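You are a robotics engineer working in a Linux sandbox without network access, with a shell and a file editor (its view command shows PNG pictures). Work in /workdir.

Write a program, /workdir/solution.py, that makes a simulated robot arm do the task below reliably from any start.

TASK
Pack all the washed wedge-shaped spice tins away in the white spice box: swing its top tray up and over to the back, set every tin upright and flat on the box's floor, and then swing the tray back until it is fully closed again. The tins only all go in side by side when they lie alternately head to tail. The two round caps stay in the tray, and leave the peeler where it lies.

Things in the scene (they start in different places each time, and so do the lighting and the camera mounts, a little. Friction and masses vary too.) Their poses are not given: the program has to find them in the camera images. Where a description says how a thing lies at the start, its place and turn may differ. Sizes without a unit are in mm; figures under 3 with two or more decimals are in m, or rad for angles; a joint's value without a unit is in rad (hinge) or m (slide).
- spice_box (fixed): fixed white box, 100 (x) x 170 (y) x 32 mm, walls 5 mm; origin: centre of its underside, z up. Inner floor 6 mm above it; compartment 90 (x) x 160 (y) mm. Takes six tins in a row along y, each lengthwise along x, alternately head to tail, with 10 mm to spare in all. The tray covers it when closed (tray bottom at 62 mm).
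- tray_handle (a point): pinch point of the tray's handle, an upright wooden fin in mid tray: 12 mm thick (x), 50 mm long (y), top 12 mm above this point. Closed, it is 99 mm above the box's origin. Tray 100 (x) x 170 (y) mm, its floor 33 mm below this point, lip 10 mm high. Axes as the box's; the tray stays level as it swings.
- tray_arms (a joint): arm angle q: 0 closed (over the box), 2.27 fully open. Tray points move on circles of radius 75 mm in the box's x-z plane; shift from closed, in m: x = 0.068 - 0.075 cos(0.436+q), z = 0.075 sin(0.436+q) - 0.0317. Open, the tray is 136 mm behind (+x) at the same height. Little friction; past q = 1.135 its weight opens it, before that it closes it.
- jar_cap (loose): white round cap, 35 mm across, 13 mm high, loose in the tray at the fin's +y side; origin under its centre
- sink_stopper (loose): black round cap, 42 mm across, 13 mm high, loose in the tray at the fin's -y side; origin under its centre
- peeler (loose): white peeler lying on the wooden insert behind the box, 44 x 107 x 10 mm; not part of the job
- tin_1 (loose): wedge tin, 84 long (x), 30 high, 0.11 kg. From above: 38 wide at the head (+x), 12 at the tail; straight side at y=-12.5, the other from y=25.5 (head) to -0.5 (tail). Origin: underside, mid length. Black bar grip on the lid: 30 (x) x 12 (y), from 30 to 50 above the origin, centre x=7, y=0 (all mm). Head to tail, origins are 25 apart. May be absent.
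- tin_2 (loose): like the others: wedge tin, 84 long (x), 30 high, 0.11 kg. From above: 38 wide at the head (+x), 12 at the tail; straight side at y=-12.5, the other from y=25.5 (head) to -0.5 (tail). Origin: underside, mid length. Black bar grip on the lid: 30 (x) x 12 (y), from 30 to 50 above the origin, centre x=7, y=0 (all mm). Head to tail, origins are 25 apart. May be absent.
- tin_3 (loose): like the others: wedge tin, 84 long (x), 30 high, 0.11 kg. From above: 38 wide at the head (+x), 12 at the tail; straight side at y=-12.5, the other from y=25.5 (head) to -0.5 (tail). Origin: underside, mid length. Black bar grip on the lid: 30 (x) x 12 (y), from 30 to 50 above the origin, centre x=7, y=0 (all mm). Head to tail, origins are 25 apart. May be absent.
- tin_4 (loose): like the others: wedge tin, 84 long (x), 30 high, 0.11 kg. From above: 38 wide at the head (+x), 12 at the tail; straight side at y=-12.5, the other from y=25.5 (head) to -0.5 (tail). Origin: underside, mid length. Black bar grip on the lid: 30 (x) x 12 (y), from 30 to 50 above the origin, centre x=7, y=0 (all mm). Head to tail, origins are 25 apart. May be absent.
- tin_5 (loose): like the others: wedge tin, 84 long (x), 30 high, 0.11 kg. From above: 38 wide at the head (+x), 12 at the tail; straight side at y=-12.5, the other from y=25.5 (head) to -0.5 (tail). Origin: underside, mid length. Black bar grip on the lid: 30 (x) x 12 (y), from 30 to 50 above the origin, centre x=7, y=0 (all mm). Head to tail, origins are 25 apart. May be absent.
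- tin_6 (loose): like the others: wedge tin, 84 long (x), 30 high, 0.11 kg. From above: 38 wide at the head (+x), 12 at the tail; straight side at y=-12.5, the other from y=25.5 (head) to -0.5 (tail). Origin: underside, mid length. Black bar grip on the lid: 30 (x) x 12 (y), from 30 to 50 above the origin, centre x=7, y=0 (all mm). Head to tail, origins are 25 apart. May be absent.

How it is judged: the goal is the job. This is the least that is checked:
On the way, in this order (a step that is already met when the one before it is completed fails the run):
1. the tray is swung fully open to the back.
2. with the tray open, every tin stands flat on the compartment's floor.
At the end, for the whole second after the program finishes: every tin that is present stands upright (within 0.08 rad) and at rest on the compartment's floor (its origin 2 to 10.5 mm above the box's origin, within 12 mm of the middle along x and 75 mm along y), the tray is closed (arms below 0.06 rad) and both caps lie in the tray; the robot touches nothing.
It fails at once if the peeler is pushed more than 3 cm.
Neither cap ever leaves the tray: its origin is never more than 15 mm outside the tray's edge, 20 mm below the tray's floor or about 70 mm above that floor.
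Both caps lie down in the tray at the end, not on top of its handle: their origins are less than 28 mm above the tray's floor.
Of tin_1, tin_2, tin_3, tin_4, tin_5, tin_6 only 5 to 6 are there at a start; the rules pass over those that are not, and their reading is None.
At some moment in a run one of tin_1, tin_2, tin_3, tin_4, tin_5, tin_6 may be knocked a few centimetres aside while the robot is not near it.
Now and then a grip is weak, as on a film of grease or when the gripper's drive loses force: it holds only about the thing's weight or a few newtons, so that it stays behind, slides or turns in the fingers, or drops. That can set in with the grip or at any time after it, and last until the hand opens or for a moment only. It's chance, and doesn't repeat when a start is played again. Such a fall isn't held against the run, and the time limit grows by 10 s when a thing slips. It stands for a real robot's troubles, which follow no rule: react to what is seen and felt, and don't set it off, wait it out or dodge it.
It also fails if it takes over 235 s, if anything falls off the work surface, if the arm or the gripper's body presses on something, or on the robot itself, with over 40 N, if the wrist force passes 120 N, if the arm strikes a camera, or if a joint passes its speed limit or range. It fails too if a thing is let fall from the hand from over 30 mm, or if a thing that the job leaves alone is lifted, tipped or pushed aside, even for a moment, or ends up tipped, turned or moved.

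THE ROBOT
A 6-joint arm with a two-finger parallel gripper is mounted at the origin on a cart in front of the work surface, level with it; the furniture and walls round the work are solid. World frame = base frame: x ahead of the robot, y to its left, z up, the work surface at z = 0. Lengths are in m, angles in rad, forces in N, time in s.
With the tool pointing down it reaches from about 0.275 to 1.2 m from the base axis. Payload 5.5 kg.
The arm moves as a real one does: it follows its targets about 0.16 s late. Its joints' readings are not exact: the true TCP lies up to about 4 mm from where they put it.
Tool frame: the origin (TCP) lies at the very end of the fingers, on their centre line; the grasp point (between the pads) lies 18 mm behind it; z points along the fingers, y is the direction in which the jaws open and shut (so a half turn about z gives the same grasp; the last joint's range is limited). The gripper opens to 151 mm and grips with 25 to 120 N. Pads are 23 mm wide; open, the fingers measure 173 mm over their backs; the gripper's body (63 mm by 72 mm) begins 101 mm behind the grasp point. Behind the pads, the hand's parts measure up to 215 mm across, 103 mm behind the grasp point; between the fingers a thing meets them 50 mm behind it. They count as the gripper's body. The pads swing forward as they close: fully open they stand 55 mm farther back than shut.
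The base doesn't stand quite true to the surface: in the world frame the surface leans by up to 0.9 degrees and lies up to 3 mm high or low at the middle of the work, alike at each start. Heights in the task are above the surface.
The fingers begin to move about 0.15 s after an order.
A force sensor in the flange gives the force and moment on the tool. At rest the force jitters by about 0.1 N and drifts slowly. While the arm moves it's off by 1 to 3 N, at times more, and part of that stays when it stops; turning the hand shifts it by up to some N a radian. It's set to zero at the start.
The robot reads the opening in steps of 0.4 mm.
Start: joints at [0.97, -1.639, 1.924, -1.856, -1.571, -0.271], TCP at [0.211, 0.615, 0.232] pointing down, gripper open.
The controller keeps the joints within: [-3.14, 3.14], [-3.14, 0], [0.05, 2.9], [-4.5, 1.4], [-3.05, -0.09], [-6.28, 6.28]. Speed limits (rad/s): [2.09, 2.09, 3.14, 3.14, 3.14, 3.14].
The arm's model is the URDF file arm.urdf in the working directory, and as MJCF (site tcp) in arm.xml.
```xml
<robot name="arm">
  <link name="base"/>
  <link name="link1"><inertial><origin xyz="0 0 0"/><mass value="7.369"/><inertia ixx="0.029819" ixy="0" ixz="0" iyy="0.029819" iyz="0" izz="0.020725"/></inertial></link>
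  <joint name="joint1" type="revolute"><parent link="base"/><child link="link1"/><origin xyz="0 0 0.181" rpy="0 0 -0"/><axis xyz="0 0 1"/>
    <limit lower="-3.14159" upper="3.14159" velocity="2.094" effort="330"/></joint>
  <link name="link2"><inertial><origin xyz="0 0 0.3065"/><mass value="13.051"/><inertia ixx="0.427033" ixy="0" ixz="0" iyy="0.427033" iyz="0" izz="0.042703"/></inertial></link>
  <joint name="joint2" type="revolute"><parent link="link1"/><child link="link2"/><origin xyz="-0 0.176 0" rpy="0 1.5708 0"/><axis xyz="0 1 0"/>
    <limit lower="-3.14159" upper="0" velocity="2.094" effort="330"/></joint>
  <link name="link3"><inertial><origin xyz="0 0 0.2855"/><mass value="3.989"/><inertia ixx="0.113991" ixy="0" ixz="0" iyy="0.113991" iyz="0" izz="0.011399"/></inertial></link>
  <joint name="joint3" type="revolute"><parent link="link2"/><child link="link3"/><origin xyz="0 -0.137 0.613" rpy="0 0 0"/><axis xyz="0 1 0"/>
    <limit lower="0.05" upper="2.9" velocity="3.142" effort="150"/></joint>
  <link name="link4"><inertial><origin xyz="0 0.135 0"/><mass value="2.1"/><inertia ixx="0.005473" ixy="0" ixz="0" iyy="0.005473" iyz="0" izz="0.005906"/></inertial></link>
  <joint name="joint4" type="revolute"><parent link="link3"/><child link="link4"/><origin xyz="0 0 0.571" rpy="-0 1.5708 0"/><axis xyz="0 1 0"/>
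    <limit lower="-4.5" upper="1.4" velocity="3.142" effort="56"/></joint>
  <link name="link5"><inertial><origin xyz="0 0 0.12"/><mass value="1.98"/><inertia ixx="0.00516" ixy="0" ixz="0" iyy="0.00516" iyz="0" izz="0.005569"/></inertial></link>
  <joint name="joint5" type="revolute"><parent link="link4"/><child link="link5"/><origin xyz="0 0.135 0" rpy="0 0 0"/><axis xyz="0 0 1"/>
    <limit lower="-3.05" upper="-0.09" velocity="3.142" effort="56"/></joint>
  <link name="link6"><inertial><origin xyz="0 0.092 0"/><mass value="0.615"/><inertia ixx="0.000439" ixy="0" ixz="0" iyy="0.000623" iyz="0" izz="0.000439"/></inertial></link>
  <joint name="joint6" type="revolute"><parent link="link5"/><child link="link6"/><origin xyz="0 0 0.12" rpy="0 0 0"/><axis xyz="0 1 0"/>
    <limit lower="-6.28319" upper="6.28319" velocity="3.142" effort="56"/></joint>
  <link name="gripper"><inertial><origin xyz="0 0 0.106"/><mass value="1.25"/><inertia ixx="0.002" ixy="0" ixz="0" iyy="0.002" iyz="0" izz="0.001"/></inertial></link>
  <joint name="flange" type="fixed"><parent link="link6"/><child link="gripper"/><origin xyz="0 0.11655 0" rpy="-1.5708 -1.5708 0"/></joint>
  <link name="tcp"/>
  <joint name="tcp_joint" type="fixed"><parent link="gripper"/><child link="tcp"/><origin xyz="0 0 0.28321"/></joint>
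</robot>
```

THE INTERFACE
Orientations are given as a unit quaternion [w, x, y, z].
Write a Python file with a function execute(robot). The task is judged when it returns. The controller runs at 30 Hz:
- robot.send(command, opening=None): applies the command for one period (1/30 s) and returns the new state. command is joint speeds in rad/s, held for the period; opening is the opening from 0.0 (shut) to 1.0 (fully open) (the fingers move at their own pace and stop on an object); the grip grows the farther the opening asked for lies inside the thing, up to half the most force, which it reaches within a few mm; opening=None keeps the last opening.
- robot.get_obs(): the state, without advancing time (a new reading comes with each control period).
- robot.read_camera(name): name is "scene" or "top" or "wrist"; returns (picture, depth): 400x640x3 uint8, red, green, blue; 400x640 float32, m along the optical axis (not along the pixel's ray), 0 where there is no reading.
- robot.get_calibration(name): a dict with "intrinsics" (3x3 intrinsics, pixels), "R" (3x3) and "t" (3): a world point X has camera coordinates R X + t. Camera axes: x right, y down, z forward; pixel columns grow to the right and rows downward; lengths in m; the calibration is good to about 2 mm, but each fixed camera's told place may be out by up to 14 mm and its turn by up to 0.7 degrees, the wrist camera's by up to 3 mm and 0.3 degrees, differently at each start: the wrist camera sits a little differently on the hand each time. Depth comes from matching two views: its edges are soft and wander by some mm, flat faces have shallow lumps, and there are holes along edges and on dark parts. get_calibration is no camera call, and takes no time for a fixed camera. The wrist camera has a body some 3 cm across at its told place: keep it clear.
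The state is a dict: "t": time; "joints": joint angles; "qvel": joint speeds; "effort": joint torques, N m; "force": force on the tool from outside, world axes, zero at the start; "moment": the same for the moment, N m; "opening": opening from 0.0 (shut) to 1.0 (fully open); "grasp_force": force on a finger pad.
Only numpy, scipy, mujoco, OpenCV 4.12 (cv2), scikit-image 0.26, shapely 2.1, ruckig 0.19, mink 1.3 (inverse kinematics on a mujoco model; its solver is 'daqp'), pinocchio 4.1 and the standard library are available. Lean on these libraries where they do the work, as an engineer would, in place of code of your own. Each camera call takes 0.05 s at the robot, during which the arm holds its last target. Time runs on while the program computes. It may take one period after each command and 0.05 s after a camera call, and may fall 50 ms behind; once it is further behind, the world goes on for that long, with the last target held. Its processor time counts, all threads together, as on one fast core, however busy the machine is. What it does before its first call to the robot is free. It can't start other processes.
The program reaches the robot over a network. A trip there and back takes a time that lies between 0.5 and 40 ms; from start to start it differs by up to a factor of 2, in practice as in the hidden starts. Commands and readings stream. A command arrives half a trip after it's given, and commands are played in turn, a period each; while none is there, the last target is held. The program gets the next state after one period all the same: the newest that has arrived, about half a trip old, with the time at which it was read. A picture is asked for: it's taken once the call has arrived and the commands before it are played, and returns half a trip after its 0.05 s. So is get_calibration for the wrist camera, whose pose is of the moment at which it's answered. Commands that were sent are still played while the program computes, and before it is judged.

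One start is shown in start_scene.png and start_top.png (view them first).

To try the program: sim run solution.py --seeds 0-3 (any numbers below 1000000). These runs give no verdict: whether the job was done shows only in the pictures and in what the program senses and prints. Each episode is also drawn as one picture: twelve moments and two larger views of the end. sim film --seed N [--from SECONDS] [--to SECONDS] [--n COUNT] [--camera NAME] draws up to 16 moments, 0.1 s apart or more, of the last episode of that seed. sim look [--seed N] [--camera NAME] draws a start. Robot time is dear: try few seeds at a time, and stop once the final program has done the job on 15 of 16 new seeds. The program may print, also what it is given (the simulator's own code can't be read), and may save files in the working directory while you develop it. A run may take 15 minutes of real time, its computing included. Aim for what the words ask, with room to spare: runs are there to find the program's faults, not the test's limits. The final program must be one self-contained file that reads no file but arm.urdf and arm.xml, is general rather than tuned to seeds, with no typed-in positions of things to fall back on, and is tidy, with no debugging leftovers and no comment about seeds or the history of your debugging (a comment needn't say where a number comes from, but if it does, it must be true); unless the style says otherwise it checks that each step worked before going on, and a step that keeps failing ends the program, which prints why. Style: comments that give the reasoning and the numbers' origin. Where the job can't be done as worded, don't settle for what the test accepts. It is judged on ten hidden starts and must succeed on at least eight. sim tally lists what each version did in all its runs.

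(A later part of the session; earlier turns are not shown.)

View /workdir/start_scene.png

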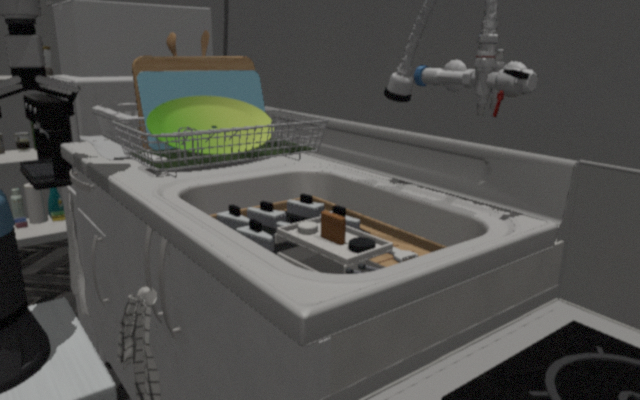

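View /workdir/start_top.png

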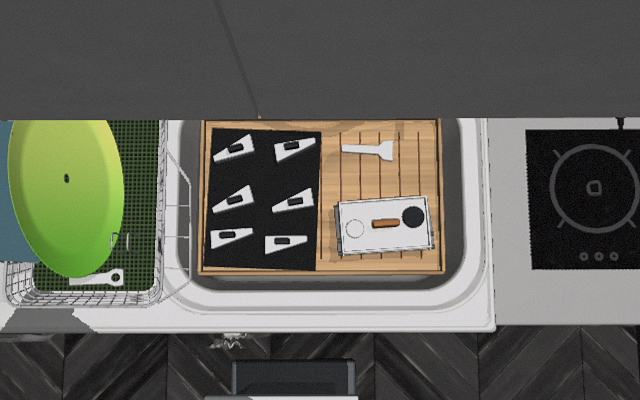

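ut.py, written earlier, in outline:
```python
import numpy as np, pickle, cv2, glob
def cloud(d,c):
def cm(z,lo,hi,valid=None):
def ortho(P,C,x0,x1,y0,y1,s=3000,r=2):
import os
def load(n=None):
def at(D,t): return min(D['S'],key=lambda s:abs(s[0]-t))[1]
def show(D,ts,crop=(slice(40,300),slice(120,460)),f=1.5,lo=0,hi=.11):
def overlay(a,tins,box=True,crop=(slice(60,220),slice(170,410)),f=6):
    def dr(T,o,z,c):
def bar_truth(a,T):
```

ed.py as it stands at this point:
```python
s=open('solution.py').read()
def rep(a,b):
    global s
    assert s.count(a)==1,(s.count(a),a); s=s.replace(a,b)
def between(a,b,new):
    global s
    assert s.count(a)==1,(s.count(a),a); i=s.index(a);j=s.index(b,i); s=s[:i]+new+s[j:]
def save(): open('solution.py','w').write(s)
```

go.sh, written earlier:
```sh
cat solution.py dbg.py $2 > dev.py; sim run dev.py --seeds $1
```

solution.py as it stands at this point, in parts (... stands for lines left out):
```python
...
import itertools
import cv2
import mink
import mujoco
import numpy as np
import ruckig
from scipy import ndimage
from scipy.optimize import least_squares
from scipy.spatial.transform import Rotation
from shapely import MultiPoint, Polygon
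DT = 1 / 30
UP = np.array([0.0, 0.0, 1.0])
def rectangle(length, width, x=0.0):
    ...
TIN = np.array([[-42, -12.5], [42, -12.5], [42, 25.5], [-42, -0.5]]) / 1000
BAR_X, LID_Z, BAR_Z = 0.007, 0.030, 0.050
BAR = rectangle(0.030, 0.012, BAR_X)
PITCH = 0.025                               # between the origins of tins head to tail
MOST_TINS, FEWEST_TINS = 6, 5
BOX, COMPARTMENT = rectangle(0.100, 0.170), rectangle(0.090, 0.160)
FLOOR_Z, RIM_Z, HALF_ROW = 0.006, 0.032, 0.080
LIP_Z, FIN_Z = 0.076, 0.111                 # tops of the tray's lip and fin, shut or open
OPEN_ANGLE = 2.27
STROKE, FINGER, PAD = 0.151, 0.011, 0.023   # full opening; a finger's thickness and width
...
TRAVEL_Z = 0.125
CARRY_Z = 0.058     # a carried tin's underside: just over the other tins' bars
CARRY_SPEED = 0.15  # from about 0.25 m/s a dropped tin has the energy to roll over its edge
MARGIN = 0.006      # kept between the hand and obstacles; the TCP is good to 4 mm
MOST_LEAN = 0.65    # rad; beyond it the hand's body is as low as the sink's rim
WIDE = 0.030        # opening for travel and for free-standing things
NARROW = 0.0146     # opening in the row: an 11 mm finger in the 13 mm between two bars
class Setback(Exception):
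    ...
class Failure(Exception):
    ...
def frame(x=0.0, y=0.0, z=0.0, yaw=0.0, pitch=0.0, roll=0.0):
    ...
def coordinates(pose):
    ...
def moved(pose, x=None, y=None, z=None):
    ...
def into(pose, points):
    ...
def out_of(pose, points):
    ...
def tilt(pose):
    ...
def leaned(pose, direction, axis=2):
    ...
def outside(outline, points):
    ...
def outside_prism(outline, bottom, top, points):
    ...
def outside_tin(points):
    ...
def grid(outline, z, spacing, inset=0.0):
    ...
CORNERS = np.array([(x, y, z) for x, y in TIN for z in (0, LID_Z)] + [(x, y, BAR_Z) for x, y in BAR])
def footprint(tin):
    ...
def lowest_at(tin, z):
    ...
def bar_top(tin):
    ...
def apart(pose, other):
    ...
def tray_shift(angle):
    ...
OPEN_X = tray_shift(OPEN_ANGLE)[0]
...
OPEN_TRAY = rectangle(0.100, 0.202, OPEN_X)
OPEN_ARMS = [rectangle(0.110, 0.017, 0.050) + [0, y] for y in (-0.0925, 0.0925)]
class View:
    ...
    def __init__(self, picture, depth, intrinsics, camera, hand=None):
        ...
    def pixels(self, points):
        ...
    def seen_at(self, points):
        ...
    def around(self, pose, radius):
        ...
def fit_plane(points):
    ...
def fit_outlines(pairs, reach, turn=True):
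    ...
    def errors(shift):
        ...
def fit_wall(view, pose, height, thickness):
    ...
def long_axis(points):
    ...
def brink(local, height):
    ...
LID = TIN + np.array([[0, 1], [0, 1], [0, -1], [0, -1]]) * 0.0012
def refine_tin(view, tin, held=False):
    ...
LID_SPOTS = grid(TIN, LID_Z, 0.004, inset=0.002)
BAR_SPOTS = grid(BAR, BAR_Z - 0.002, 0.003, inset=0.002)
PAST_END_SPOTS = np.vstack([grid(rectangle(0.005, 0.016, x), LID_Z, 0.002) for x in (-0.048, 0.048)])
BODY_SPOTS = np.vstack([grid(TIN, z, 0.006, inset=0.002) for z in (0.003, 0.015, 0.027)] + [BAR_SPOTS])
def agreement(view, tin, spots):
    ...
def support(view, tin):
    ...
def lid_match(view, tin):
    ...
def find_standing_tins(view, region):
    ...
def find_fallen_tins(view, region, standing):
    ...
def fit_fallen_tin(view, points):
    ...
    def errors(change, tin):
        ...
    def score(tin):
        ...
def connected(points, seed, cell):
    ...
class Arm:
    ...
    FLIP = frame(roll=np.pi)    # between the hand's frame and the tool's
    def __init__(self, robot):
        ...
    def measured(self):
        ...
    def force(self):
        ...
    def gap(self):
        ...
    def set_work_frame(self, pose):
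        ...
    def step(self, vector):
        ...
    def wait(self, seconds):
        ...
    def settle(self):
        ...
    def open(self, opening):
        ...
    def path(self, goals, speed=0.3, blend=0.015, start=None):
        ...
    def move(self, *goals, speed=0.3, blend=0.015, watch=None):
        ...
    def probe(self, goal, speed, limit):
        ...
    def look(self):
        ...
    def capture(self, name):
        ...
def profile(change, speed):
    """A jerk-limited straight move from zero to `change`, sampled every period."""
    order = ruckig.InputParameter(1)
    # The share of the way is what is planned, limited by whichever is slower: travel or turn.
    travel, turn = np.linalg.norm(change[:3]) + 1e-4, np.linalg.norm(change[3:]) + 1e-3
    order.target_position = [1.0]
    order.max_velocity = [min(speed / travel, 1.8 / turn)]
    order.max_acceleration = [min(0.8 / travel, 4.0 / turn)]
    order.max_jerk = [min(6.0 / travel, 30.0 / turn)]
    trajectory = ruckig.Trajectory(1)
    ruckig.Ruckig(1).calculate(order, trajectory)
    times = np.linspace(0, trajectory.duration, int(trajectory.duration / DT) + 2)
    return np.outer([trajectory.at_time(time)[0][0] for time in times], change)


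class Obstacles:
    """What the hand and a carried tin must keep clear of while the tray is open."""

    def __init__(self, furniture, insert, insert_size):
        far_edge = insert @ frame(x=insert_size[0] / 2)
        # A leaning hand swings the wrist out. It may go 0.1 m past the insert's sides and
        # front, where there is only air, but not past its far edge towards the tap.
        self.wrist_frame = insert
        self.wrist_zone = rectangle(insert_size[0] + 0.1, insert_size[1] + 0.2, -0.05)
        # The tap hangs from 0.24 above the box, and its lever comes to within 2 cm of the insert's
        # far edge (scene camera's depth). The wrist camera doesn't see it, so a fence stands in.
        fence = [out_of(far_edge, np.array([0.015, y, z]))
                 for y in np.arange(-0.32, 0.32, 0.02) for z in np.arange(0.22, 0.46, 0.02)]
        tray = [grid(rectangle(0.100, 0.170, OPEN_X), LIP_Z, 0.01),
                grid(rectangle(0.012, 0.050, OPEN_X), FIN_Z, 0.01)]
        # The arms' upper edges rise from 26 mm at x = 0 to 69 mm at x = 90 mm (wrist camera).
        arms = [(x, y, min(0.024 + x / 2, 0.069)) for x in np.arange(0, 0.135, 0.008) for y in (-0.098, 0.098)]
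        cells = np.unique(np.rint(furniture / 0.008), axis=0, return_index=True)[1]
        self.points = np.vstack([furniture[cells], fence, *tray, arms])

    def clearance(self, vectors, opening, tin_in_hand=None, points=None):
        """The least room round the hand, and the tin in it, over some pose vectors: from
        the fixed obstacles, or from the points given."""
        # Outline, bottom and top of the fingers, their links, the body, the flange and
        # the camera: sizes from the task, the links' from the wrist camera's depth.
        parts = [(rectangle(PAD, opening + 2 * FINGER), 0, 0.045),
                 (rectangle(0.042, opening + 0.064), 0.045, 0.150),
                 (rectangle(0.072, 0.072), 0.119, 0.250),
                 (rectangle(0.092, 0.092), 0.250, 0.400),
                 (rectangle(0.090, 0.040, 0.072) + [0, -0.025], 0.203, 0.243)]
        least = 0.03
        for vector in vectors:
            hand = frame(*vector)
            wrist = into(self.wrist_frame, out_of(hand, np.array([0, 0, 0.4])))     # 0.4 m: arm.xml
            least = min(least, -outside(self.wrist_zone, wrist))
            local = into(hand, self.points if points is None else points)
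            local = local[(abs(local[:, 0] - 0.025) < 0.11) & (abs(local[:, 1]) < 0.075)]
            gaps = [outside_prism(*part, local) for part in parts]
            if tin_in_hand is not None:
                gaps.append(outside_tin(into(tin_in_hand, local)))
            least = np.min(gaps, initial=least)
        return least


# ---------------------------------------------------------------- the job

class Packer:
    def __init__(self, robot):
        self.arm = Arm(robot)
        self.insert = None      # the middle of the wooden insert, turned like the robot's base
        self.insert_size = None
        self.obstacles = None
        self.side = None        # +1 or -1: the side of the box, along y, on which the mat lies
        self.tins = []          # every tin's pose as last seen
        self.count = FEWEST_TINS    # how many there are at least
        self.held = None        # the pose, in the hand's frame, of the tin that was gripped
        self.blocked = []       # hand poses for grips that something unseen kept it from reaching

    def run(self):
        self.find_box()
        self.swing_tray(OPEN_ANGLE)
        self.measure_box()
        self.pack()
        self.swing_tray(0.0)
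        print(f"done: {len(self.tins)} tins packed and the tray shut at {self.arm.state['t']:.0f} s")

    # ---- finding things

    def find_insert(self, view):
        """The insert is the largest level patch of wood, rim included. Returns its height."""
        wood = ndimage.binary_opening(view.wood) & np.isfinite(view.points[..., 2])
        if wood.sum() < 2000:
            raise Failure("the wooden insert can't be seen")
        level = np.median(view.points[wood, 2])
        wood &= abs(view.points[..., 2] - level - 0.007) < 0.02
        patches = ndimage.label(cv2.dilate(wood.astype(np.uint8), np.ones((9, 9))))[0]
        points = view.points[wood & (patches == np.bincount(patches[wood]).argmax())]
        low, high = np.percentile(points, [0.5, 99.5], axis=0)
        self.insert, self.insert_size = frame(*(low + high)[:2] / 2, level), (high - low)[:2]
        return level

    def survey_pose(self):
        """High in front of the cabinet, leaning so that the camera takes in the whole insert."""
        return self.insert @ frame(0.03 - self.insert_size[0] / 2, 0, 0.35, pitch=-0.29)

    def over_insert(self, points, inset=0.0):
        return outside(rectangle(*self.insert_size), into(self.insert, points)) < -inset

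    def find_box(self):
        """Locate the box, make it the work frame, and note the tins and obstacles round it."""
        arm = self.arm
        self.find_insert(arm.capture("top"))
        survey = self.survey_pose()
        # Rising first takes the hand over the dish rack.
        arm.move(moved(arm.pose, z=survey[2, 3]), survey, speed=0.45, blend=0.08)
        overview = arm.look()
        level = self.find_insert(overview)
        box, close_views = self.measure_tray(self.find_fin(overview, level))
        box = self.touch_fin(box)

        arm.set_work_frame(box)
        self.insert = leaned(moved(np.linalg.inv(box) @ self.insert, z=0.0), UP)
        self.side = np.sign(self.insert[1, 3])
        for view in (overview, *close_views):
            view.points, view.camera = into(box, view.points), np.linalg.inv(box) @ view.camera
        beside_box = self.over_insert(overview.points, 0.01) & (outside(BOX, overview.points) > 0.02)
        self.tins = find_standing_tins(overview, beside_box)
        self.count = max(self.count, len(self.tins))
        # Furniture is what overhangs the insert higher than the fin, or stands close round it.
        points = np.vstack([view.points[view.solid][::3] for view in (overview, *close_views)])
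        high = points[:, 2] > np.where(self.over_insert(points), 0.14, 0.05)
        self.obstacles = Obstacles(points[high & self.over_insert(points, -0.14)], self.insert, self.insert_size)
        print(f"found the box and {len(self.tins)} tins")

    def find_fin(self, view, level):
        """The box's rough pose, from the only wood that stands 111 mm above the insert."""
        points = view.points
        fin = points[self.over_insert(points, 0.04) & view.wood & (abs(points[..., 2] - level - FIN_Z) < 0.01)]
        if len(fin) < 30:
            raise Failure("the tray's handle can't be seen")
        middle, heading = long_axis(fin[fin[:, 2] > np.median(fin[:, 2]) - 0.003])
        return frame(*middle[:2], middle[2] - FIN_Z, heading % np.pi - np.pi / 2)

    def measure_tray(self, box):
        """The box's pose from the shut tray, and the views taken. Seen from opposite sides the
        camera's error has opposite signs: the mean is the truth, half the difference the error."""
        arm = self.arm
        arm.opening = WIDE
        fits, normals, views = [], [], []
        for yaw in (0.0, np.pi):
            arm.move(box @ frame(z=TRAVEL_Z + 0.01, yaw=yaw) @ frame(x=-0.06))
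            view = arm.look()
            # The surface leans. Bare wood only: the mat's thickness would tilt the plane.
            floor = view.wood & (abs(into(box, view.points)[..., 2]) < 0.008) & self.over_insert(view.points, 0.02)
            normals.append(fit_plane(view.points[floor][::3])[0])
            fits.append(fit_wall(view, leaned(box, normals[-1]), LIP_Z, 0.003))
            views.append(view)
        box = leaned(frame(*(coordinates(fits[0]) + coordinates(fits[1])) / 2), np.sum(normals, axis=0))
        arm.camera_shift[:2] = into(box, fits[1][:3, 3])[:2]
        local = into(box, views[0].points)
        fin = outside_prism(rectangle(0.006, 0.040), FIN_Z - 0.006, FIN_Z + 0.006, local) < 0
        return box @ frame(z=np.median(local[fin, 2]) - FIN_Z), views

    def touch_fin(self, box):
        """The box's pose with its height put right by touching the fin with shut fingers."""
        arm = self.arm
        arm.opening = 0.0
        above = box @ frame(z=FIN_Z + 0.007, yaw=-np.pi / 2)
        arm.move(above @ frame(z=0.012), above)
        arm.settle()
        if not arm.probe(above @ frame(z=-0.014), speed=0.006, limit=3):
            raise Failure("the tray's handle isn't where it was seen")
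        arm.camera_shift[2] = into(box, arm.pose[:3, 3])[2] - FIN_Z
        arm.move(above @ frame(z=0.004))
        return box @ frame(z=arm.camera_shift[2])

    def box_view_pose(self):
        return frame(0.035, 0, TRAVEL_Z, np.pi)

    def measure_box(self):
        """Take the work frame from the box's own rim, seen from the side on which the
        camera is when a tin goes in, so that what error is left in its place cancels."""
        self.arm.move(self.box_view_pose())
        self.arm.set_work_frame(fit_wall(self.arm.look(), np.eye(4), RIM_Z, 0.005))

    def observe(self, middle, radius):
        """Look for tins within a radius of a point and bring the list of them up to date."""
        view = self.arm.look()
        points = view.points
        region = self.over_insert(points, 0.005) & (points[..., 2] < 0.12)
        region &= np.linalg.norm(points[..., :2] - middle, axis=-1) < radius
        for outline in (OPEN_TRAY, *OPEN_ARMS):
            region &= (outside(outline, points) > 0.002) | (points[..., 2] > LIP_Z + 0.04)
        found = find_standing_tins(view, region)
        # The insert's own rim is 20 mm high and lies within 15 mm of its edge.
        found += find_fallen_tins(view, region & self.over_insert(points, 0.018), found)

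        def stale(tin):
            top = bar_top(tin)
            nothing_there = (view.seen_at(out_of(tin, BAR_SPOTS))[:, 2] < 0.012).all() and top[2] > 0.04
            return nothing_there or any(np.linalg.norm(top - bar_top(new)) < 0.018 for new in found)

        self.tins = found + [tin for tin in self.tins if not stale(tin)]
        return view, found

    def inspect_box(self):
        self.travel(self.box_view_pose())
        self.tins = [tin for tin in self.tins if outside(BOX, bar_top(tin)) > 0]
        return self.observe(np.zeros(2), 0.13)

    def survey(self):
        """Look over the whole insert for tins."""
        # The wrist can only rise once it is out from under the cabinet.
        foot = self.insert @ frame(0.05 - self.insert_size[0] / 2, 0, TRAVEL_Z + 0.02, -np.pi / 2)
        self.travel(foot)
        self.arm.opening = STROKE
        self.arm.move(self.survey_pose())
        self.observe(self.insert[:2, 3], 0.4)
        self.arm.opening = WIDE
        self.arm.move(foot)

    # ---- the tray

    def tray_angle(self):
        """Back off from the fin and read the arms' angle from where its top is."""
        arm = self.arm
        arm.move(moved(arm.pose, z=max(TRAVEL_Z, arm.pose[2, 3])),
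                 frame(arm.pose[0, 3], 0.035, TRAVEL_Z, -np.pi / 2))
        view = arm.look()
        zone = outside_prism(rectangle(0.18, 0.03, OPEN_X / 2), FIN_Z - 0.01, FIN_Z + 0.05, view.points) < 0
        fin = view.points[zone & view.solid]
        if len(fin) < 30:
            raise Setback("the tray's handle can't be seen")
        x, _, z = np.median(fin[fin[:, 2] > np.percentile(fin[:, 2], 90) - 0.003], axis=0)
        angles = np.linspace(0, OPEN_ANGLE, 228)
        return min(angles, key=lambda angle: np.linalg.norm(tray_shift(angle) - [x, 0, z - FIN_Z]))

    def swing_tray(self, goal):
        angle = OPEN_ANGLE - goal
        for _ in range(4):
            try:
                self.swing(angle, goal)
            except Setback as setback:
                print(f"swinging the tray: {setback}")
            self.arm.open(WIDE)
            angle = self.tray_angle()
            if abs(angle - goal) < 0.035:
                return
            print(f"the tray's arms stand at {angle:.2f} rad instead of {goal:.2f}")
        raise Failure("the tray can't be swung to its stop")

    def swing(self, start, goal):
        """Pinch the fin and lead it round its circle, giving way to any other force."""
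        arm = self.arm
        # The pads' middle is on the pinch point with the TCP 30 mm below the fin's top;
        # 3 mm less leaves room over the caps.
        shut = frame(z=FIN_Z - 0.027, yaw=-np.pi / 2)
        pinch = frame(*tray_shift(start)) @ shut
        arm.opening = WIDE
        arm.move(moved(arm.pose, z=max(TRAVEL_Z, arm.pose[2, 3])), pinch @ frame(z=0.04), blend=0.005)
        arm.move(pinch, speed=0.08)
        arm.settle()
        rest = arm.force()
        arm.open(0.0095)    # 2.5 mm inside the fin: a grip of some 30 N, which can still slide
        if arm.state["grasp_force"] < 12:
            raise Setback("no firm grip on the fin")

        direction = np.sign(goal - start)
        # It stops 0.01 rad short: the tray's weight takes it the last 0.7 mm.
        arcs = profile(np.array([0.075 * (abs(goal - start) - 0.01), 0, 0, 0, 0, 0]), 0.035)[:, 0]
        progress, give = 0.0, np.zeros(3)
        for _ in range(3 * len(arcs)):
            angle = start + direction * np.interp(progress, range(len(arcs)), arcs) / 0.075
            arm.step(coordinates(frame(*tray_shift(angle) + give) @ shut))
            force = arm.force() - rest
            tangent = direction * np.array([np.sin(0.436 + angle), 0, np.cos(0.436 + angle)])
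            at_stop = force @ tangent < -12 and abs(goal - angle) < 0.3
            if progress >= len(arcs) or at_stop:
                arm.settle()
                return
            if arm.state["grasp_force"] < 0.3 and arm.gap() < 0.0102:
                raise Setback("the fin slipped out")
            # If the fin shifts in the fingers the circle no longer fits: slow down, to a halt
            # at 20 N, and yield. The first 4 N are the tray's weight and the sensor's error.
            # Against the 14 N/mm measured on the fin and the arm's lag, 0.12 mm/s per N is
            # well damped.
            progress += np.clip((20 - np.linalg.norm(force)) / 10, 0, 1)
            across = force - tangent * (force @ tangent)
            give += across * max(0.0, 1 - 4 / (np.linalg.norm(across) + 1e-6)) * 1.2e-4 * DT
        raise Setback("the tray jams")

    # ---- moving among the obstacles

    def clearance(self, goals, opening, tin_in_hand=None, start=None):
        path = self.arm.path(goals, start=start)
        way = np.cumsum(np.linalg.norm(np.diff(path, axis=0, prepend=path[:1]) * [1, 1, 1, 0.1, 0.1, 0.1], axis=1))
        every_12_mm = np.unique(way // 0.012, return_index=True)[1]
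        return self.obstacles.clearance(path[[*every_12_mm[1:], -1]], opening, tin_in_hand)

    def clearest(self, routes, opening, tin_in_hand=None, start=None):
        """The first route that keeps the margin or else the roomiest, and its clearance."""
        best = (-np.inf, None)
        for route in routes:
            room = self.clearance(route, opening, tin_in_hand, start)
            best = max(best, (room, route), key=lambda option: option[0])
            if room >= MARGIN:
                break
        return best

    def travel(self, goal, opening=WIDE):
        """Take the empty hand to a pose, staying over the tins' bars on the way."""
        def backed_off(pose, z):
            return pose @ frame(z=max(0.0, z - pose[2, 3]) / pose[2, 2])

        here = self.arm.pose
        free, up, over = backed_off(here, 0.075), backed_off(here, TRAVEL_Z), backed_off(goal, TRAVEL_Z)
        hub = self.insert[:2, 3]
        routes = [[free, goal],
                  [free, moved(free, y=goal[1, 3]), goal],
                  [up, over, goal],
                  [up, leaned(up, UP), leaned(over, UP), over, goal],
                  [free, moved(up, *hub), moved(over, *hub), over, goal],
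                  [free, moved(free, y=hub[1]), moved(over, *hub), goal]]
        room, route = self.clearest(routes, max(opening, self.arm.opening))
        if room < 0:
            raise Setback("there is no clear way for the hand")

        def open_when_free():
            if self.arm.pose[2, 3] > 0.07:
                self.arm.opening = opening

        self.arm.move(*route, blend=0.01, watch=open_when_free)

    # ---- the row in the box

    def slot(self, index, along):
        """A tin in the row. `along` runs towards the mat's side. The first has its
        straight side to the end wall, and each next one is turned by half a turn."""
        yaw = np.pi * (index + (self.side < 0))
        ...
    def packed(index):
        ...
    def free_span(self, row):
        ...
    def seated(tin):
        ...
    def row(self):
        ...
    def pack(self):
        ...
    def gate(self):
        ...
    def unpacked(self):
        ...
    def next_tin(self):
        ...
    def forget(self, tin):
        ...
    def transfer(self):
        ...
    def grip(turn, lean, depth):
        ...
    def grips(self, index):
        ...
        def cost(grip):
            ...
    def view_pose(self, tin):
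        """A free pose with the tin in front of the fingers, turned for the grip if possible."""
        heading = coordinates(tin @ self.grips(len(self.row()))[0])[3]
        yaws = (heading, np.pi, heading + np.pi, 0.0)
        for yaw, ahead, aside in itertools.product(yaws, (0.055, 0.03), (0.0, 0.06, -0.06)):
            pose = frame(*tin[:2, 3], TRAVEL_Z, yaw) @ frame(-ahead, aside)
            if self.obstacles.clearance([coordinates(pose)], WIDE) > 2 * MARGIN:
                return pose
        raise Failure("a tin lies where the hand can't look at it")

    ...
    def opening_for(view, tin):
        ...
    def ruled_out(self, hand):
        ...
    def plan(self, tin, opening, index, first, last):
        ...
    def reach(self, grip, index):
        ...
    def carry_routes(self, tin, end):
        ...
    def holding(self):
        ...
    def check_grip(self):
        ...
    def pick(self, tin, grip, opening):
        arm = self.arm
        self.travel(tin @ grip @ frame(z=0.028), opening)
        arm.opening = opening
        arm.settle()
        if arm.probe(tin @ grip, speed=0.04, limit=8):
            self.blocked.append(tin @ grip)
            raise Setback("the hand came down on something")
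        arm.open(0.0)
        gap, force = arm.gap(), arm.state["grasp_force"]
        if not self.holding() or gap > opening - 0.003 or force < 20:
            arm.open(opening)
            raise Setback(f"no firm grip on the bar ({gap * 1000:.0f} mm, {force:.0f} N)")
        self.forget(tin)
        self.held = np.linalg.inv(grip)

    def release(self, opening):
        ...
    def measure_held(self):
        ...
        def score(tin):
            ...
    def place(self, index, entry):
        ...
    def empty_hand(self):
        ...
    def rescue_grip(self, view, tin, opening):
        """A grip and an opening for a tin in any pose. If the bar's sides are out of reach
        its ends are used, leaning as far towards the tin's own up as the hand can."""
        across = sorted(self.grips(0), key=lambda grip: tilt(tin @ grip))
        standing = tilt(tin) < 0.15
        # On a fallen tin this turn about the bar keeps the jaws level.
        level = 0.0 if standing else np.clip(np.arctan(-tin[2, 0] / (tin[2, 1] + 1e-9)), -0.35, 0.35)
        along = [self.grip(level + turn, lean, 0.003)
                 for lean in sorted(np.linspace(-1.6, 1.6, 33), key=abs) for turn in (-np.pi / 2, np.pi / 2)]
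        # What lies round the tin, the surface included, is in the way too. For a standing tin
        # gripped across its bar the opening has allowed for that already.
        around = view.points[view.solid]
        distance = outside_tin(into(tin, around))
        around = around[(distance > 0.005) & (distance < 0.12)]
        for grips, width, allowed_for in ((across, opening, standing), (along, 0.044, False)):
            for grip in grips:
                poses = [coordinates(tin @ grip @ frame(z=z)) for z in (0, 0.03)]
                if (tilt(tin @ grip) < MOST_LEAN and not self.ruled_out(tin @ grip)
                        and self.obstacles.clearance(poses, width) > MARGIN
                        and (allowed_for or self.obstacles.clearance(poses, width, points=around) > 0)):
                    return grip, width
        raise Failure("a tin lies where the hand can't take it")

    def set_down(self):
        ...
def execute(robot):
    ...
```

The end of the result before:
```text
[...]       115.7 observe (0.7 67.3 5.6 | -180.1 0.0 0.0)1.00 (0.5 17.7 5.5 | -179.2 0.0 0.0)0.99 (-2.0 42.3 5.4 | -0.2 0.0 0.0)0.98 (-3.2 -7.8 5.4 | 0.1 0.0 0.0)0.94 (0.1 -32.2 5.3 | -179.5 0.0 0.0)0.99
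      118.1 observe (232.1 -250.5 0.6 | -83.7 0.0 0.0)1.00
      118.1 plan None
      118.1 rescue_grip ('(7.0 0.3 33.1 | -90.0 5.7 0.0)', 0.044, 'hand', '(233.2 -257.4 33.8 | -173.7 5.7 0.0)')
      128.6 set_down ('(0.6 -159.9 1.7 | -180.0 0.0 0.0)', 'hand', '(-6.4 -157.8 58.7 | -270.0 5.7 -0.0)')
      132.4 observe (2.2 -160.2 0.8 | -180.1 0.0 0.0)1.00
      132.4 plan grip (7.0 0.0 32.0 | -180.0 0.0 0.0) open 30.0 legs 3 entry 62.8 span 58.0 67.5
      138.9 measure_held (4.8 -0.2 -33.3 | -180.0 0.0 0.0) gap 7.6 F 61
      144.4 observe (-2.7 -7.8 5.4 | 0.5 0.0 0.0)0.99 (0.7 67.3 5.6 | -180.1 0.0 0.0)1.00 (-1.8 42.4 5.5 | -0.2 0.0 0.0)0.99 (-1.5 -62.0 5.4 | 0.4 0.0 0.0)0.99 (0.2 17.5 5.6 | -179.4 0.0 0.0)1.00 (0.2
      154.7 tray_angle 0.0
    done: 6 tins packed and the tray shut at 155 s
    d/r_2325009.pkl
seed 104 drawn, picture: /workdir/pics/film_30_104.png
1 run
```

```bash
cd /workdir && sim run solution.py --seeds 200-207
```

```text
seed 200: ran (129.42 s, 3.63 s of it while the program computed)
  peaks (forces smoothed over 0.04 s; joint_speed as a share of its limit): {'wrist_N': 13.9, 'joint_speed': 0.82}
  printed:
    found the box and 5 tins
    done: 5 tins packed and the tray shut at 128 s
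seed 201: ran (42.6 s, 1.99 s of it while the program computed)
  peaks (forces smoothed over 0.04 s; joint_speed as a share of its limit): {'wrist_N': 13.99, 'joint_speed': 0.82}
  printed:
    found the box and 6 tins
    40 s: there is no clear way for the hand
    40 s: there is no clear way for the hand
    40 s: there is no clear way for the hand
    40 s: there is no clear way for the hand
    40 s: there is no clear way for the hand
    40 s: there is no clear way for the hand
    40 s: there is no clear way for the hand
    40 s: there is no clear way for the hand
    40 s: there is no clear way for the hand
    40 s: there is no clear way for the hand
    40 s: there is no clear way for the hand
    40 s: there is no clear way for the hand
    40 s: there is no clear way for the hand
    40 s: there is no clear way for the hand
    40 s: there is no clear way for the hand
    40 s: there is no clear way for the hand
    40 s: there is no clear way for the hand
    40 s: there is no clear way for the hand
    40 s: there is no clear way for the hand
    40 s: there is no clear way for the hand
    stopped: too many tries at the tins have failed
seed 202: ran (139.95 s, 4.16 s of it while the program computed)
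  peaks (forces smoothed over 0.04 s; joint_speed as a share of its limit): {'wrist_N': 13.01, 'joint_speed': 0.82}
  printed:
    found the box and 6 tins
    76 s: a tin has moved
    113 s: the tin slipped out of the fingers
    done: 6 tins packed and the tray shut at 139 s
seed 203: ran (140.26 s, 3.77 s of it while the program computed)
  peaks (forces smoothed over 0.04 s; joint_speed as a share of its limit): {'wrist_N': 13.22, 'joint_speed': 0.82}
  printed:
    found the box and 5 tins
    32 s: the tin slipped out of the fingers
    89 s: the tin slipped out of the fingers
    done: 5 tins packed and the tray shut at 139 s
seed 204: ran (134.2 s, 3.42 s of it while the program computed)
  peaks (forces smoothed over 0.04 s; joint_speed as a share of its limit): {'wrist_N': 14.02, 'joint_speed': 0.82}
  printed:
    found the box and 6 tins
    done: 6 tins packed and the tray shut at 133 s
seed 205: ran (128.26 s, 3.81 s of it while the program computed)
  peaks (forces smoothed over 0.04 s; joint_speed as a share of its limit): {'wrist_N': 13.18, 'joint_speed': 0.82}
  printed:
    found the box and 5 tins
    46 s: a tin has moved
    done: 5 tins packed and the tray shut at 127 s
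seed 206: ran (147.43 s, 3.52 s of it while the program computed)
  peaks (forces smoothed over 0.04 s; joint_speed as a share of its limit): {'wrist_N': 13.2, 'joint_speed': 0.82}
  printed:
    found the box and 5 tins
    48 s: no firm grip on the bar (11 mm, 19 N)
    68 s: a tin has moved
    72 s: the tin slipped out of the fingers
    81 s: the tin slipped out of the fingers
    done: 5 tins packed and the tray shut at 146 s
seed 207: ran (141.55 s, 3.45 s of it while the program computed)
  peaks (forces smoothed over 0.04 s; joint_speed as a share of its limit): {'wrist_N': 12.54, 'joint_speed': 0.82}
  printed:
    found the box and 5 tins
    82 s: the tin slipped out of the fingers
    done: 5 tins packed and the tray shut at 140 s
seed 200 drawn, picture: /workdir/pics/film_38_200.png
seed 201 drawn, picture: /workdir/pics/film_38_201.png
seed 202 drawn, picture: /workdir/pics/film_38_202.png
seed 203 drawn, picture: /workdir/pics/film_38_203.png
seed 204 drawn, picture: /workdir/pics/film_38_204.png
seed 205 drawn, picture: /workdir/pics/film_38_205.png
seed 206 drawn, picture: /workdir/pics/film_38_206.png
seed 207 drawn, picture: /workdir/pics/film_38_207.png
8 run
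```

```bash
cd /workdir && cat > nw.py <<'E'

_tr=Packer.travel
def _tr2(s,goal,opening=WIDE):
    try:_tr(s,goal,opening)
    except Setback as e:
        if 'no clear' in str(e):
            print('here',_f(s.arm.pose),'goal',_f(goal),opening,s.arm.opening,[_f(t) for t in s.tins]);pickle.dump((s.arm.pose,goal,s.tins),open('d/nw.pk','wb'));raise Failure('dev')
        raise
Packer.travel=_tr2
E
bash go.sh 201 nw.py | cut -c1-500
```

```text
seed 201: ran (41.32 s, 0.74 s of it while the program computed)
  peaks (forces smoothed over 0.04 s; joint_speed as a share of its limit): {'wrist_N': 13.81, 'joint_speed': 0.82}
  printed:
    found the box and 6 tins
      15.7 find_box ('(474.4 43.2 88.0 | 1.5 0.6 0.5)', array([0.3454, 0.9044, 0.6711]), '(81.9 -133.2 0.0 | -1.4 0.0 0.0)', array([0.3203, 0.4902]), ['(167.7 -281.0 2.4 | -106.4 0.0 0.0)', '(-19.6 -288.3 1.5 | -91.2 0.0 0.0)', '(75.2 -170.6 1.4 | -290.2 0.0 0.0)', '(14.9 -168.6 1.4 | -79.5 0.0 0.0)', '(177.9 -182.2 1.8 | -279.5 0.0 0.0)', '(93.0 -277.9 1.8 | -283.1 0.0 0.0)'], 4871)
      24.5 tray_angle 2.27
      26.4 measure_box (473.6 43.0 88.0 | 1.5 0.6 0.5)
      28.5 observe (14.6 -169.4 0.3 | -78.6 0.0 0.0)0.99 (75.2 -168.9 0.2 | -289.4 0.0 0.0)0.98
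      28.5 plan grip (7.0 0.0 32.0 | 0.0 0.0 0.0) open 30.0 legs 3 entry -46.0 span -67.5 54.5
      35.1 measure_held (-5.7 0.2 -32.8 | 0.0 0.0 0.0) gap 7.6 F 61
    here (-5.7 48.2 62.1 | -180.0 0.0 0.0) goal (35.0 0.0 125.0 | -180.0 0.0 0.0) 0.03 0.0146 ['(75.2 -168.9 0.2 | -289.4 0.0 0.0)', '(167.7 -281.0 2.4 | -106.4 0.0 0.0)', '(-19.6 -288.3 1.5 | -91.2 0.0 0.0)', '(177.9 -182.2 1.8 | -279.5 0.0 0.0)', '(93.0 -277.9 1.8 | -283.1 0.0 0.0)', '(-0.0 48.0 5.2 | -180.0 0.0 0.0)']
    stopped: dev
    d/r_2332329.pkl
seed 201 drawn, picture: /workdir/pics/film_39_201.png
1 run
```

```bash
cd /workdir && cat > t3.py <<'E'
from ut import *
import solution as s
D=load();here,goal,tins=pickle.load(open('d/nw.pk','rb'))
O=s.Obstacles(np.zeros((1,3))+5,D['insert'],D['size']);O.points=D['obs']
for name,p in (('here',here),('up',s.moved(here,z=.075)),('up',s.moved(here,z=.1)),('up',s.moved(here,z=.125)),('goal',goal)):
    for op in (.0146,.03):
        c=O.clearance([s.coordinates(p)],op)
        d=np.array([O.clearance([s.coordinates(p)],op,points=q[None]) for q in O.points[np.linalg.norm(O.points[:,:2]-p[:2,3],axis=1)<.15]])
        Q=O.points[np.linalg.norm(O.points[:,:2]-p[:2,3],axis=1)<.15]
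        print(name,op,round(c,4),Q[d.argmin()],(d<.006).sum())
L=D['L'];print(L[-120::6,:10])
E
python3 t3.py
```

```text
here 0.0146 0.0061 [0.0109 0.0936 0.1993] 0
here 0.03 -0.0016 [0.0109 0.0936 0.1993] 9
up 0.0146 0.0061 [0.0109 0.0936 0.1993] 0
up 0.03 -0.0016 [0.0109 0.0936 0.1993] 9
up 0.0146 0.0061 [0.0109 0.0936 0.1993] 0
up 0.03 -0.0016 [0.0109 0.0936 0.1993] 9
up 0.0146 0.0061 [0.0109 0.0936 0.1993] 0
up 0.03 -0.0016 [0.0109 0.0936 0.1993] 9
goal 0.0146 0.03 [-0.1092 -0.0389  0.0833] 0
goal 0.03 0.03 [-0.1092 -0.0389  0.0833] 0
[[36.05   -0.0057  0.0462  0.081  -3.1416  0.      0.     -0.7709 -1.8775 -0.2583]
 [36.25   -0.0057  0.0462  0.075  -3.1416  0.      0.     -0.4101 -1.6234 -0.2193]
 [36.45   -0.0057  0.0462  0.069  -3.1416  0.      0.     -1.2488 -1.7116 -0.0902]
 [36.65   -0.0057  0.0462  0.0631 -3.1416  0.      0.     -1.1543 -1.2893 -0.7415]
 [36.85   -0.0057  0.0462  0.0571 -3.1416  0.      0.     -0.6786 -1.211   0.0228]
 [37.05   -0.0057  0.0462  0.0511 -3.1416  0.      0.     -1.3595 -1.3075  0.5513]
 [37.25   -0.0057  0.0462  0.0452 -3.1416  0.      0.     -0.8319 -1.7383 -0.9858]
 [37.45   -0.0057  0.0462  0.0403 -3.1416  0.      0.     -1.4837 -1.4789  0.6874]
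 [37.65   -0.0057  0.0462  0.0403 -3.1416  0.      0.     -0.9776 -1.3031 -0.79  ]
 [37.85   -0.0057  0.0467  0.0403 -3.1416  0.      0.     -0.8949 -1.739  -0.6661]
 [38.05   -0.0057  0.0478  0.0403 -3.1416  0.      0.     -0.7145 -1.111  -0.5795]
 [38.25   -0.0057  0.0482  0.0403 -3.1416  0.      0.     -0.7081 -1.2369 -0.6643]
 [38.45   -0.0057  0.0482  0.0401 -3.1416  0.      0.     -0.8183 -0.994  -0.9444]
 [38.65   -0.0057  0.0482  0.0386 -3.1416  0.      0.     -0.9231 -1.0641 -0.6874]
 [38.85   -0.0057  0.0482  0.037  -3.1416  0.      0.     -0.6561 -1.3278 -0.3796]
 [39.05   -0.0057  0.0482  0.0381 -3.1416  0.      0.     -0.3229 -1.4586  1.43  ]
 [39.25   -0.0057  0.0482  0.0381 -3.1416  0.      0.     -0.8732 -1.1601 -0.2771]
 [39.45   -0.0057  0.0482  0.0381 -3.1416  0.      0.     -0.6895 -0.9791  0.5462]
 [39.65   -0.0057  0.0482  0.0424 -3.1416  0.      0.     -0.277  -1.0962 -0.1483]
 [39.85   -0.0057  0.0482  0.0577 -3.1416  0.      0.     -0.2814 -1.5726  0.0122]]
```

```bash
cd /workdir && cat > e10.py <<'E'
from ed import *
rep('''        here = self.arm.pose
        free, up''','''        arm = self.arm
        here = arm.pose
        free, up''')
between('''        room, route = self.clearest(routes, max(opening''','''    # ---- the row in the box''','''        # The links spread with the jaws, so these narrow as soon as they are off the bars
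        # but widen only on arrival.
        if here[2, 3] > 0.07:
            arm.opening = min(arm.opening, opening)
        room, route = self.clearest(routes, arm.opening)
        # A tight start is no reason to stay, as long as the way out gets no tighter.
        if room < min(0.0, self.obstacles.clearance([arm.pose_vector], arm.opening) - 0.001):
            raise Setback("there is no clear way for the hand")
        arm.move(*route, blend=0.01)
        arm.opening = opening

''')
rep('''        arm.opening = opening
        arm.settle()
        if arm.probe(tin @ grip''','''        arm.settle()
        if arm.gap() < opening - 0.002:
            arm.open(opening)
        if arm.probe(tin @ grip''')
save()
E
python3 e10.py; cat > t4.py <<'E'
from ut import *
import solution as s
for n in sorted(glob.glob('d/r_*'),key=os.path.getmtime):
    D=load(n)
    if D.get('obs') is not None: print(n,s.coordinates(D['work'])[:4],D['size'],s.coordinates(D['work']@D['insert'])[:2],len(D['obs']))
E
python3 t4.py
```

```text
d/r_2268188.pkl [ 0.5066  0.0447  0.0874 -0.1668] [0.3069 0.4819] [ 0.5534 -0.0866] 4947
d/r_2271152.pkl [ 0.5065  0.0446  0.0875 -0.1667] [0.3071 0.4823] [ 0.5533 -0.0866] 4932
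d/r_2273906.pkl [ 0.4989  0.0466  0.0876 -0.1684] [0.2844 0.481 ] [ 0.5428 -0.085 ] 4919
d/r_2274020.pkl [0.4798 0.0433 0.0879 0.0845] [0.2956 0.4825] [ 0.5492 -0.0865] 4520
d/r_2274180.pkl [ 0.4954  0.0464  0.0877 -0.1431] [0.31   0.4816] [ 0.5565 -0.0892] 4759
d/r_2280683.pkl [ 0.4914 -0.1813  0.0868 -0.0331] [0.3139 0.4952] [ 0.5573 -0.0884] 4667
d/r_2286118.pkl [ 0.491  -0.1906  0.0867  0.039 ] [0.3177 0.4897] [ 0.5558 -0.087 ] 4664
d/r_2289693.pkl [ 0.4983  0.0522  0.0877 -0.0951] [0.318  0.4894] [ 0.5614 -0.0883] 5317
d/r_2290282.pkl [ 0.4809  0.0283  0.0879 -0.0421] [0.3231 0.4921] [ 0.5598 -0.0861] 5125
d/r_2296613.pkl [0.4816 0.0486 0.0879 0.0362] [0.3258 0.4885] [ 0.5635 -0.0893] 5198
d/r_2304222.pkl [ 0.4948 -0.2013  0.0866  0.1448] [0.3269 0.4914] [ 0.5601 -0.0852] 4682
d/r_2318789.pkl [ 0.4926  0.0166  0.0876 -0.1279] [0.3138 0.4899] [ 0.5548 -0.0865] 5160
d/r_2322269.pkl [ 0.4927  0.0166  0.0876 -0.1285] [0.3139 0.4897] [ 0.5549 -0.0866] 5196
d/r_2325009.pkl [ 0.4928  0.0166  0.0876 -0.1299] [0.3138 0.4894] [ 0.5548 -0.0868] 5178
d/r_2332329.pkl [0.4736 0.043  0.088  0.0268] [0.3203 0.4902] [ 0.559 -0.088] 4871
```

```bash
cd /workdir && cat > stress.py <<'E'
from ut import *
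import solution as s, sys, collections
from solution import *
from multiprocessing import Pool
class A(s.Arm):
    def __init__(a): a.opening=WIDE;a.state={'t':0};a.set(frame(0.035,0,TRAVEL_Z,np.pi))
    def set(a,p): a.pose_vector=coordinates(p);a.pose=frame(*a.pose_vector)
    def move(a,*g,**k): a.set(g[-1])
    def settle(a):pass
    def gap(a): return a.opening if a.opening else .0076
    def probe(a,g,*x,**k): a.set(g);return False
    def open(a,o): a.opening=o
    def holding(a): return True
class V: points=np.zeros((1,1,3))+5;solid=np.ones((1,1),bool)
Ds={1:['d/r_2289693.pkl','d/r_2296613.pkl','d/r_2332329.pkl','d/r_2325009.pkl'],-1:['d/r_2286118.pkl','d/r_2304222.pkl']}
Ds={k:[{a:b for a,b in load(n).items() if a in('obs','work','insert','size')} for n in v] for k,v in Ds.items()}
def one(seed):
    r=np.random.default_rng(seed);m=1 if r.random()<.7 else -1
    D=Ds[m][r.integers(len(Ds[m]))];W=D['work']
    n=len(Obstacles(np.zeros((1,3)),D['insert'],D['size']).points)-1
    furn=out_of(W,D['obs'][:-n]);ins=W@D['insert']
    B=frame(r.uniform(.468,.512),r.uniform(.012,.058) if m>0 else r.uniform(-.215,-.175),.0877,r.uniform(-.18,.18))
    iB=np.linalg.inv(B)
    P=Packer.__new__(Packer);P.arm=A();P.blocked=[];P.insert=leaned(moved(iB@ins,z=0.),UP);P.insert_size=D['size'];P.side=np.sign(P.insert[1,3]);P.count=6;P.held=None
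    P.obstacles=Obstacles(into(B,furn),P.insert,D['size']);P.tins=[];out=[]
    taken=Polygon(rectangle(.30,.21,.09))
    for i in range(6):
        while 1:
            w=frame(r.uniform(.41,.70),r.uniform(-.32,-.09) if m>0 else r.uniform(-.09,.15),.0877,r.uniform(-np.pi,np.pi));t=iB@w
            c=out_of(w,CORNERS)
            if footprint(t).distance(taken)>0 and c[:,0].min()>.408 and c[:,0].max()<.703 and c[:,1].min()>-.318 and c[:,1].max()<.146:break
        tag='';stage=''
        try:
            for k in range(3):
                stage='view';P.travel(P.view_pose(t))
                row=P.tins[:];first,last=P.free_span(row);pl=P.plan(t,WIDE,i,first,last)
                if pl:break
                tag+='R';stage='rescue';g,o=P.rescue_grip(V,t,WIDE);stage='travel_r';P.travel(t@g@frame(z=.028),o);P.arm.set(t@g);P.held=np.linalg.inv(g);P.arm.opening=.008 if o==WIDE else .026
                stage='setdown';P.set_down();t=moved(P.tins.pop(),z=0.)
            else: raise Failure('livelock')
            g,route,entry=pl
            stage='travel_p';P.travel(t@g@frame(z=.028),WIDE)
            home=min(P.reach(g,i),entry) if i<5 else entry
            al=home;P.tins.append(P.slot(i,al))
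            for j in range(i-1,-1,-1):
                al=min(al-PITCH,P.side*P.tins[j][1,3]);P.tins[j]=P.slot(j,al)
            P.arm.set(P.tins[-1]@g@frame(z=.024));P.arm.opening=NARROW
            stage='back';P.travel(P.box_view_pose())
            if len(P.row())<=i: raise Failure('row')
            out.append((tag or 'ok',))
        except (Failure,Setback) as e:
            out.append((tag+' '+stage+' '+str(e),seed,i,m,coordinates(w)[[0,1,3]].round(3),coordinates(B)[[0,1,3]].round(3)));break
    if len(out)==6 and len(out[-1])==1:
        try:
            P.travel(P.insert@frame(0.05-P.insert_size[0]/2,0,TRAVEL_Z+.02,-np.pi/2));P.travel(P.box_view_pose())
        except Setback as e: out.append(('survey',seed))
    return out
if __name__=='__main__':
    R=sum(Pool(4).map(one,range(int(sys.argv[1]))),[])
    print(collections.Counter(x[0] for x in R))
    for x in R:
        if len(x)>1:print(x)
E
OMP_NUM_THREADS=1 OPENBLAS_NUM_THREADS=1 timeout 1500 python3 stress.py 200
```

```text
Counter({'ok': 1184, 'R': 11, " view a tin lies where the hand can't look at it": 1})
(" view a tin lies where the hand can't look at it", 49, 1, 1, array([ 0.657, -0.23 , -2.936]), array([0.485, 0.041, 0.056]))
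```

```bash
cd /workdir && python3 - <<'E'
from ed import *
rep("yaws = (heading, np.pi, heading + np.pi, 0.0)","yaws = (heading, np.pi, heading + np.pi, 0.0, -np.pi / 2, np.pi / 2)")
save()
E
OMP_NUM_THREADS=1 OPENBLAS_NUM_THREADS=1 timeout 3000 python3 stress.py 700
```

```text
Counter({'ok': 4157, 'R': 32, 'R setdown there is nowhere to set the tin down': 2, ' back row': 1})
('R setdown there is nowhere to set the tin down', 338, 0, -1, array([ 0.458,  0.117, -2.735]), array([ 0.489, -0.191,  0.131]))
(' back row', 573, 3, 1, array([ 0.683, -0.213, -4.573]), array([ 0.504,  0.014, -0.146]))
('R setdown there is nowhere to set the tin down', 613, 4, -1, array([ 0.537,  0.112, -3.16 ]), array([ 0.501, -0.196,  0.061]))
```

```bash
cd /workdir && cat > t5.py <<'E'
import stress
from stress import *
o=Packer.rescue_grip
def rg(s,v,t,op):
    r=o(s,v,t,op);print('tin',coordinates(t),'grip',coordinates(r[0]),r[1],[s.obstacles.clearance([coordinates(frame(z=z)@t@r[0])],r[1]) for z in (0,.02,.04,.058)]);return r
Packer.rescue_grip=rg
c=Packer.clearest
def cl(s,routes,op,*a):
    r=c(s,routes,op,*a)
    if r[0]<.002:print(round(r[0],4),end=' ')
    return r
Packer.clearest=cl
for k in (338,613):print(one(k)[-1])
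pl=Packer.plan
def p2(s,t,o,i,f,l):
    r=pl(s,t,o,i,f,l);print(i,f,l,r and (coordinates(r[0]),r[2],s.reach(r[0],i)));return r
Packer.plan=p2
print(one(573))
E
python3 t5.py | cut -c1-400
```

```text
tin [ 0.009   0.3092  0.     -2.8661  0.      0.    ] grip [ 0.007  -0.0006  0.0343 -1.5708 -0.2     0.    ] 0.044 [np.float64(0.007119504411889854), np.float64(0.004523833559548829), np.float64(0.0005504469436476006), np.float64(0.006881410152715921)]
0.0011 0.0011 0.0011 0.0011 0.0011 0.0011 0.0011 0.0011 0.0011 0.0011 0.0011 0.0011 0.0011 0.0011 0.0011 0.0011 0.0011 0.0011 0.0011 0.0011 0.0011 0.0011 0.0011 0.0011 0.0011 0.0011 0.0011 0.0011 0.0011 0.0011 0.0011 0.0011 0.0011 0.0011 0.0011 0.0011 0.0011 0.0011 0.0011 0.0011 0.0011 0.0011 0.0011 0.0011 0.0011 0.0011 0.0011 0.0011 0.0011 0.0011 0.0011 0.0011 0.0011 0.0011 0.0011 0.0011 0.0011 0
-0.0029 -0.0029 tin [ 0.055   0.3057  0.     -3.2207  0.      0.    ] grip [ 0.0094 -0.      0.0354 -3.1416  0.3     0.    ] 0.03 [np.float64(0.008069067141869814), np.float64(0.002158663008643022), np.float64(-0.0037517411245837767), np.float64(0.005928895155512114)]
0.0001 -0.0029 -0.0029 -0.0029 -0.0029 -0.0029 -0.0029 -0.0029 -0.0029 -0.0029 -0.0029 -0.0029 -0.0029 -0.0029 -0.0029 -0.0029 -0.0029 -0.0029 -0.0029 -0.0029 -0.0029 -0.0029 -0.0029 -0.0029 -0.0029 -0.0029 -0.0029 -0.0029 -0.0029 -0.0029 -0.0029 -0.0029 -0.0029 -0.0029 -0.0029 -0.0029 -0.0029 -0.0029 -0.0029 -0.0029 -0.0029 -0.0029 -0.0029 -0.0029 -0.0029 -0.0029 -0.0029 -0.0029 -0.0029 -0.0029 -
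0 -0.0675 0.05450000000000001 (array([0.007, 0.   , 0.032, 0.   , 0.   , 0.   ]), -0.061500000000000006, -0.069)
1 -0.042499999999999996 0.0675 (array([ 0.007 ,  0.    ,  0.032 , -3.1416,  0.    ,  0.    ]), -0.0365, -0.044)
2 -0.0175 0.05450000000000001 (array([0.007, 0.   , 0.032, 0.   , 0.   , 0.   ]), -0.011500000000000002, -0.019000000000000003)
3 0.007500000000000007 0.0675 (array([ 0.0035,  0.    ,  0.037 , -3.1416, -0.45  ,  0.    ]), 0.04400000000000001, 0.04200000000000001)
-0.0004 [('ok',), ('ok',), ('ok',), (' back row', 573, 3, 1, array([ 0.683, -0.213, -4.573]), array([ 0.504,  0.014, -0.146]))]
```

```bash
cd /workdir && python3 - <<'E'
from ed import *
rep('''                poses = [coordinates(tin @ grip @ frame(z=z)) for z in (0, 0.03)]
                if (tilt(tin @ grip) < MOST_LEAN and not self.ruled_out(tin @ grip)
                        and self.obstacles.clearance(poses, width) > MARGIN
''','''                hand = tin @ grip
                poses = [coordinates(hand @ frame(z=z)) for z in (0, 0.03)]
                lift = [coordinates(frame(z=z) @ hand) for z in (0.02, 0.04, CARRY_Z)]
                if (tilt(hand) < MOST_LEAN and not self.ruled_out(hand)
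                        and self.obstacles.clearance(poses + lift, width) > MARGIN
''')
save()
E
OMP_NUM_THREADS=1 OPENBLAS_NUM_THREADS=1 timeout 3000 python3 stress.py 700; sim run solution.py --seeds 201
```

```text
Counter({'ok': 4163, 'R': 34, ' back row': 1})
(' back row', 573, 3, 1, array([ 0.683, -0.213, -4.573]), array([ 0.504,  0.014, -0.146]))
seed 201: ran (141.12 s, 4.5 s of it while the program computed)
  peaks (forces smoothed over 0.04 s; joint_speed as a share of its limit): {'wrist_N': 13.99, 'joint_speed': 0.82}
  printed:
    found the box and 6 tins
    64 s: the tin slipped out of the fingers
    done: 6 tins packed and the tray shut at 140 s
seed 201 drawn, picture: /workdir/pics/film_40_201.png
1 run
```

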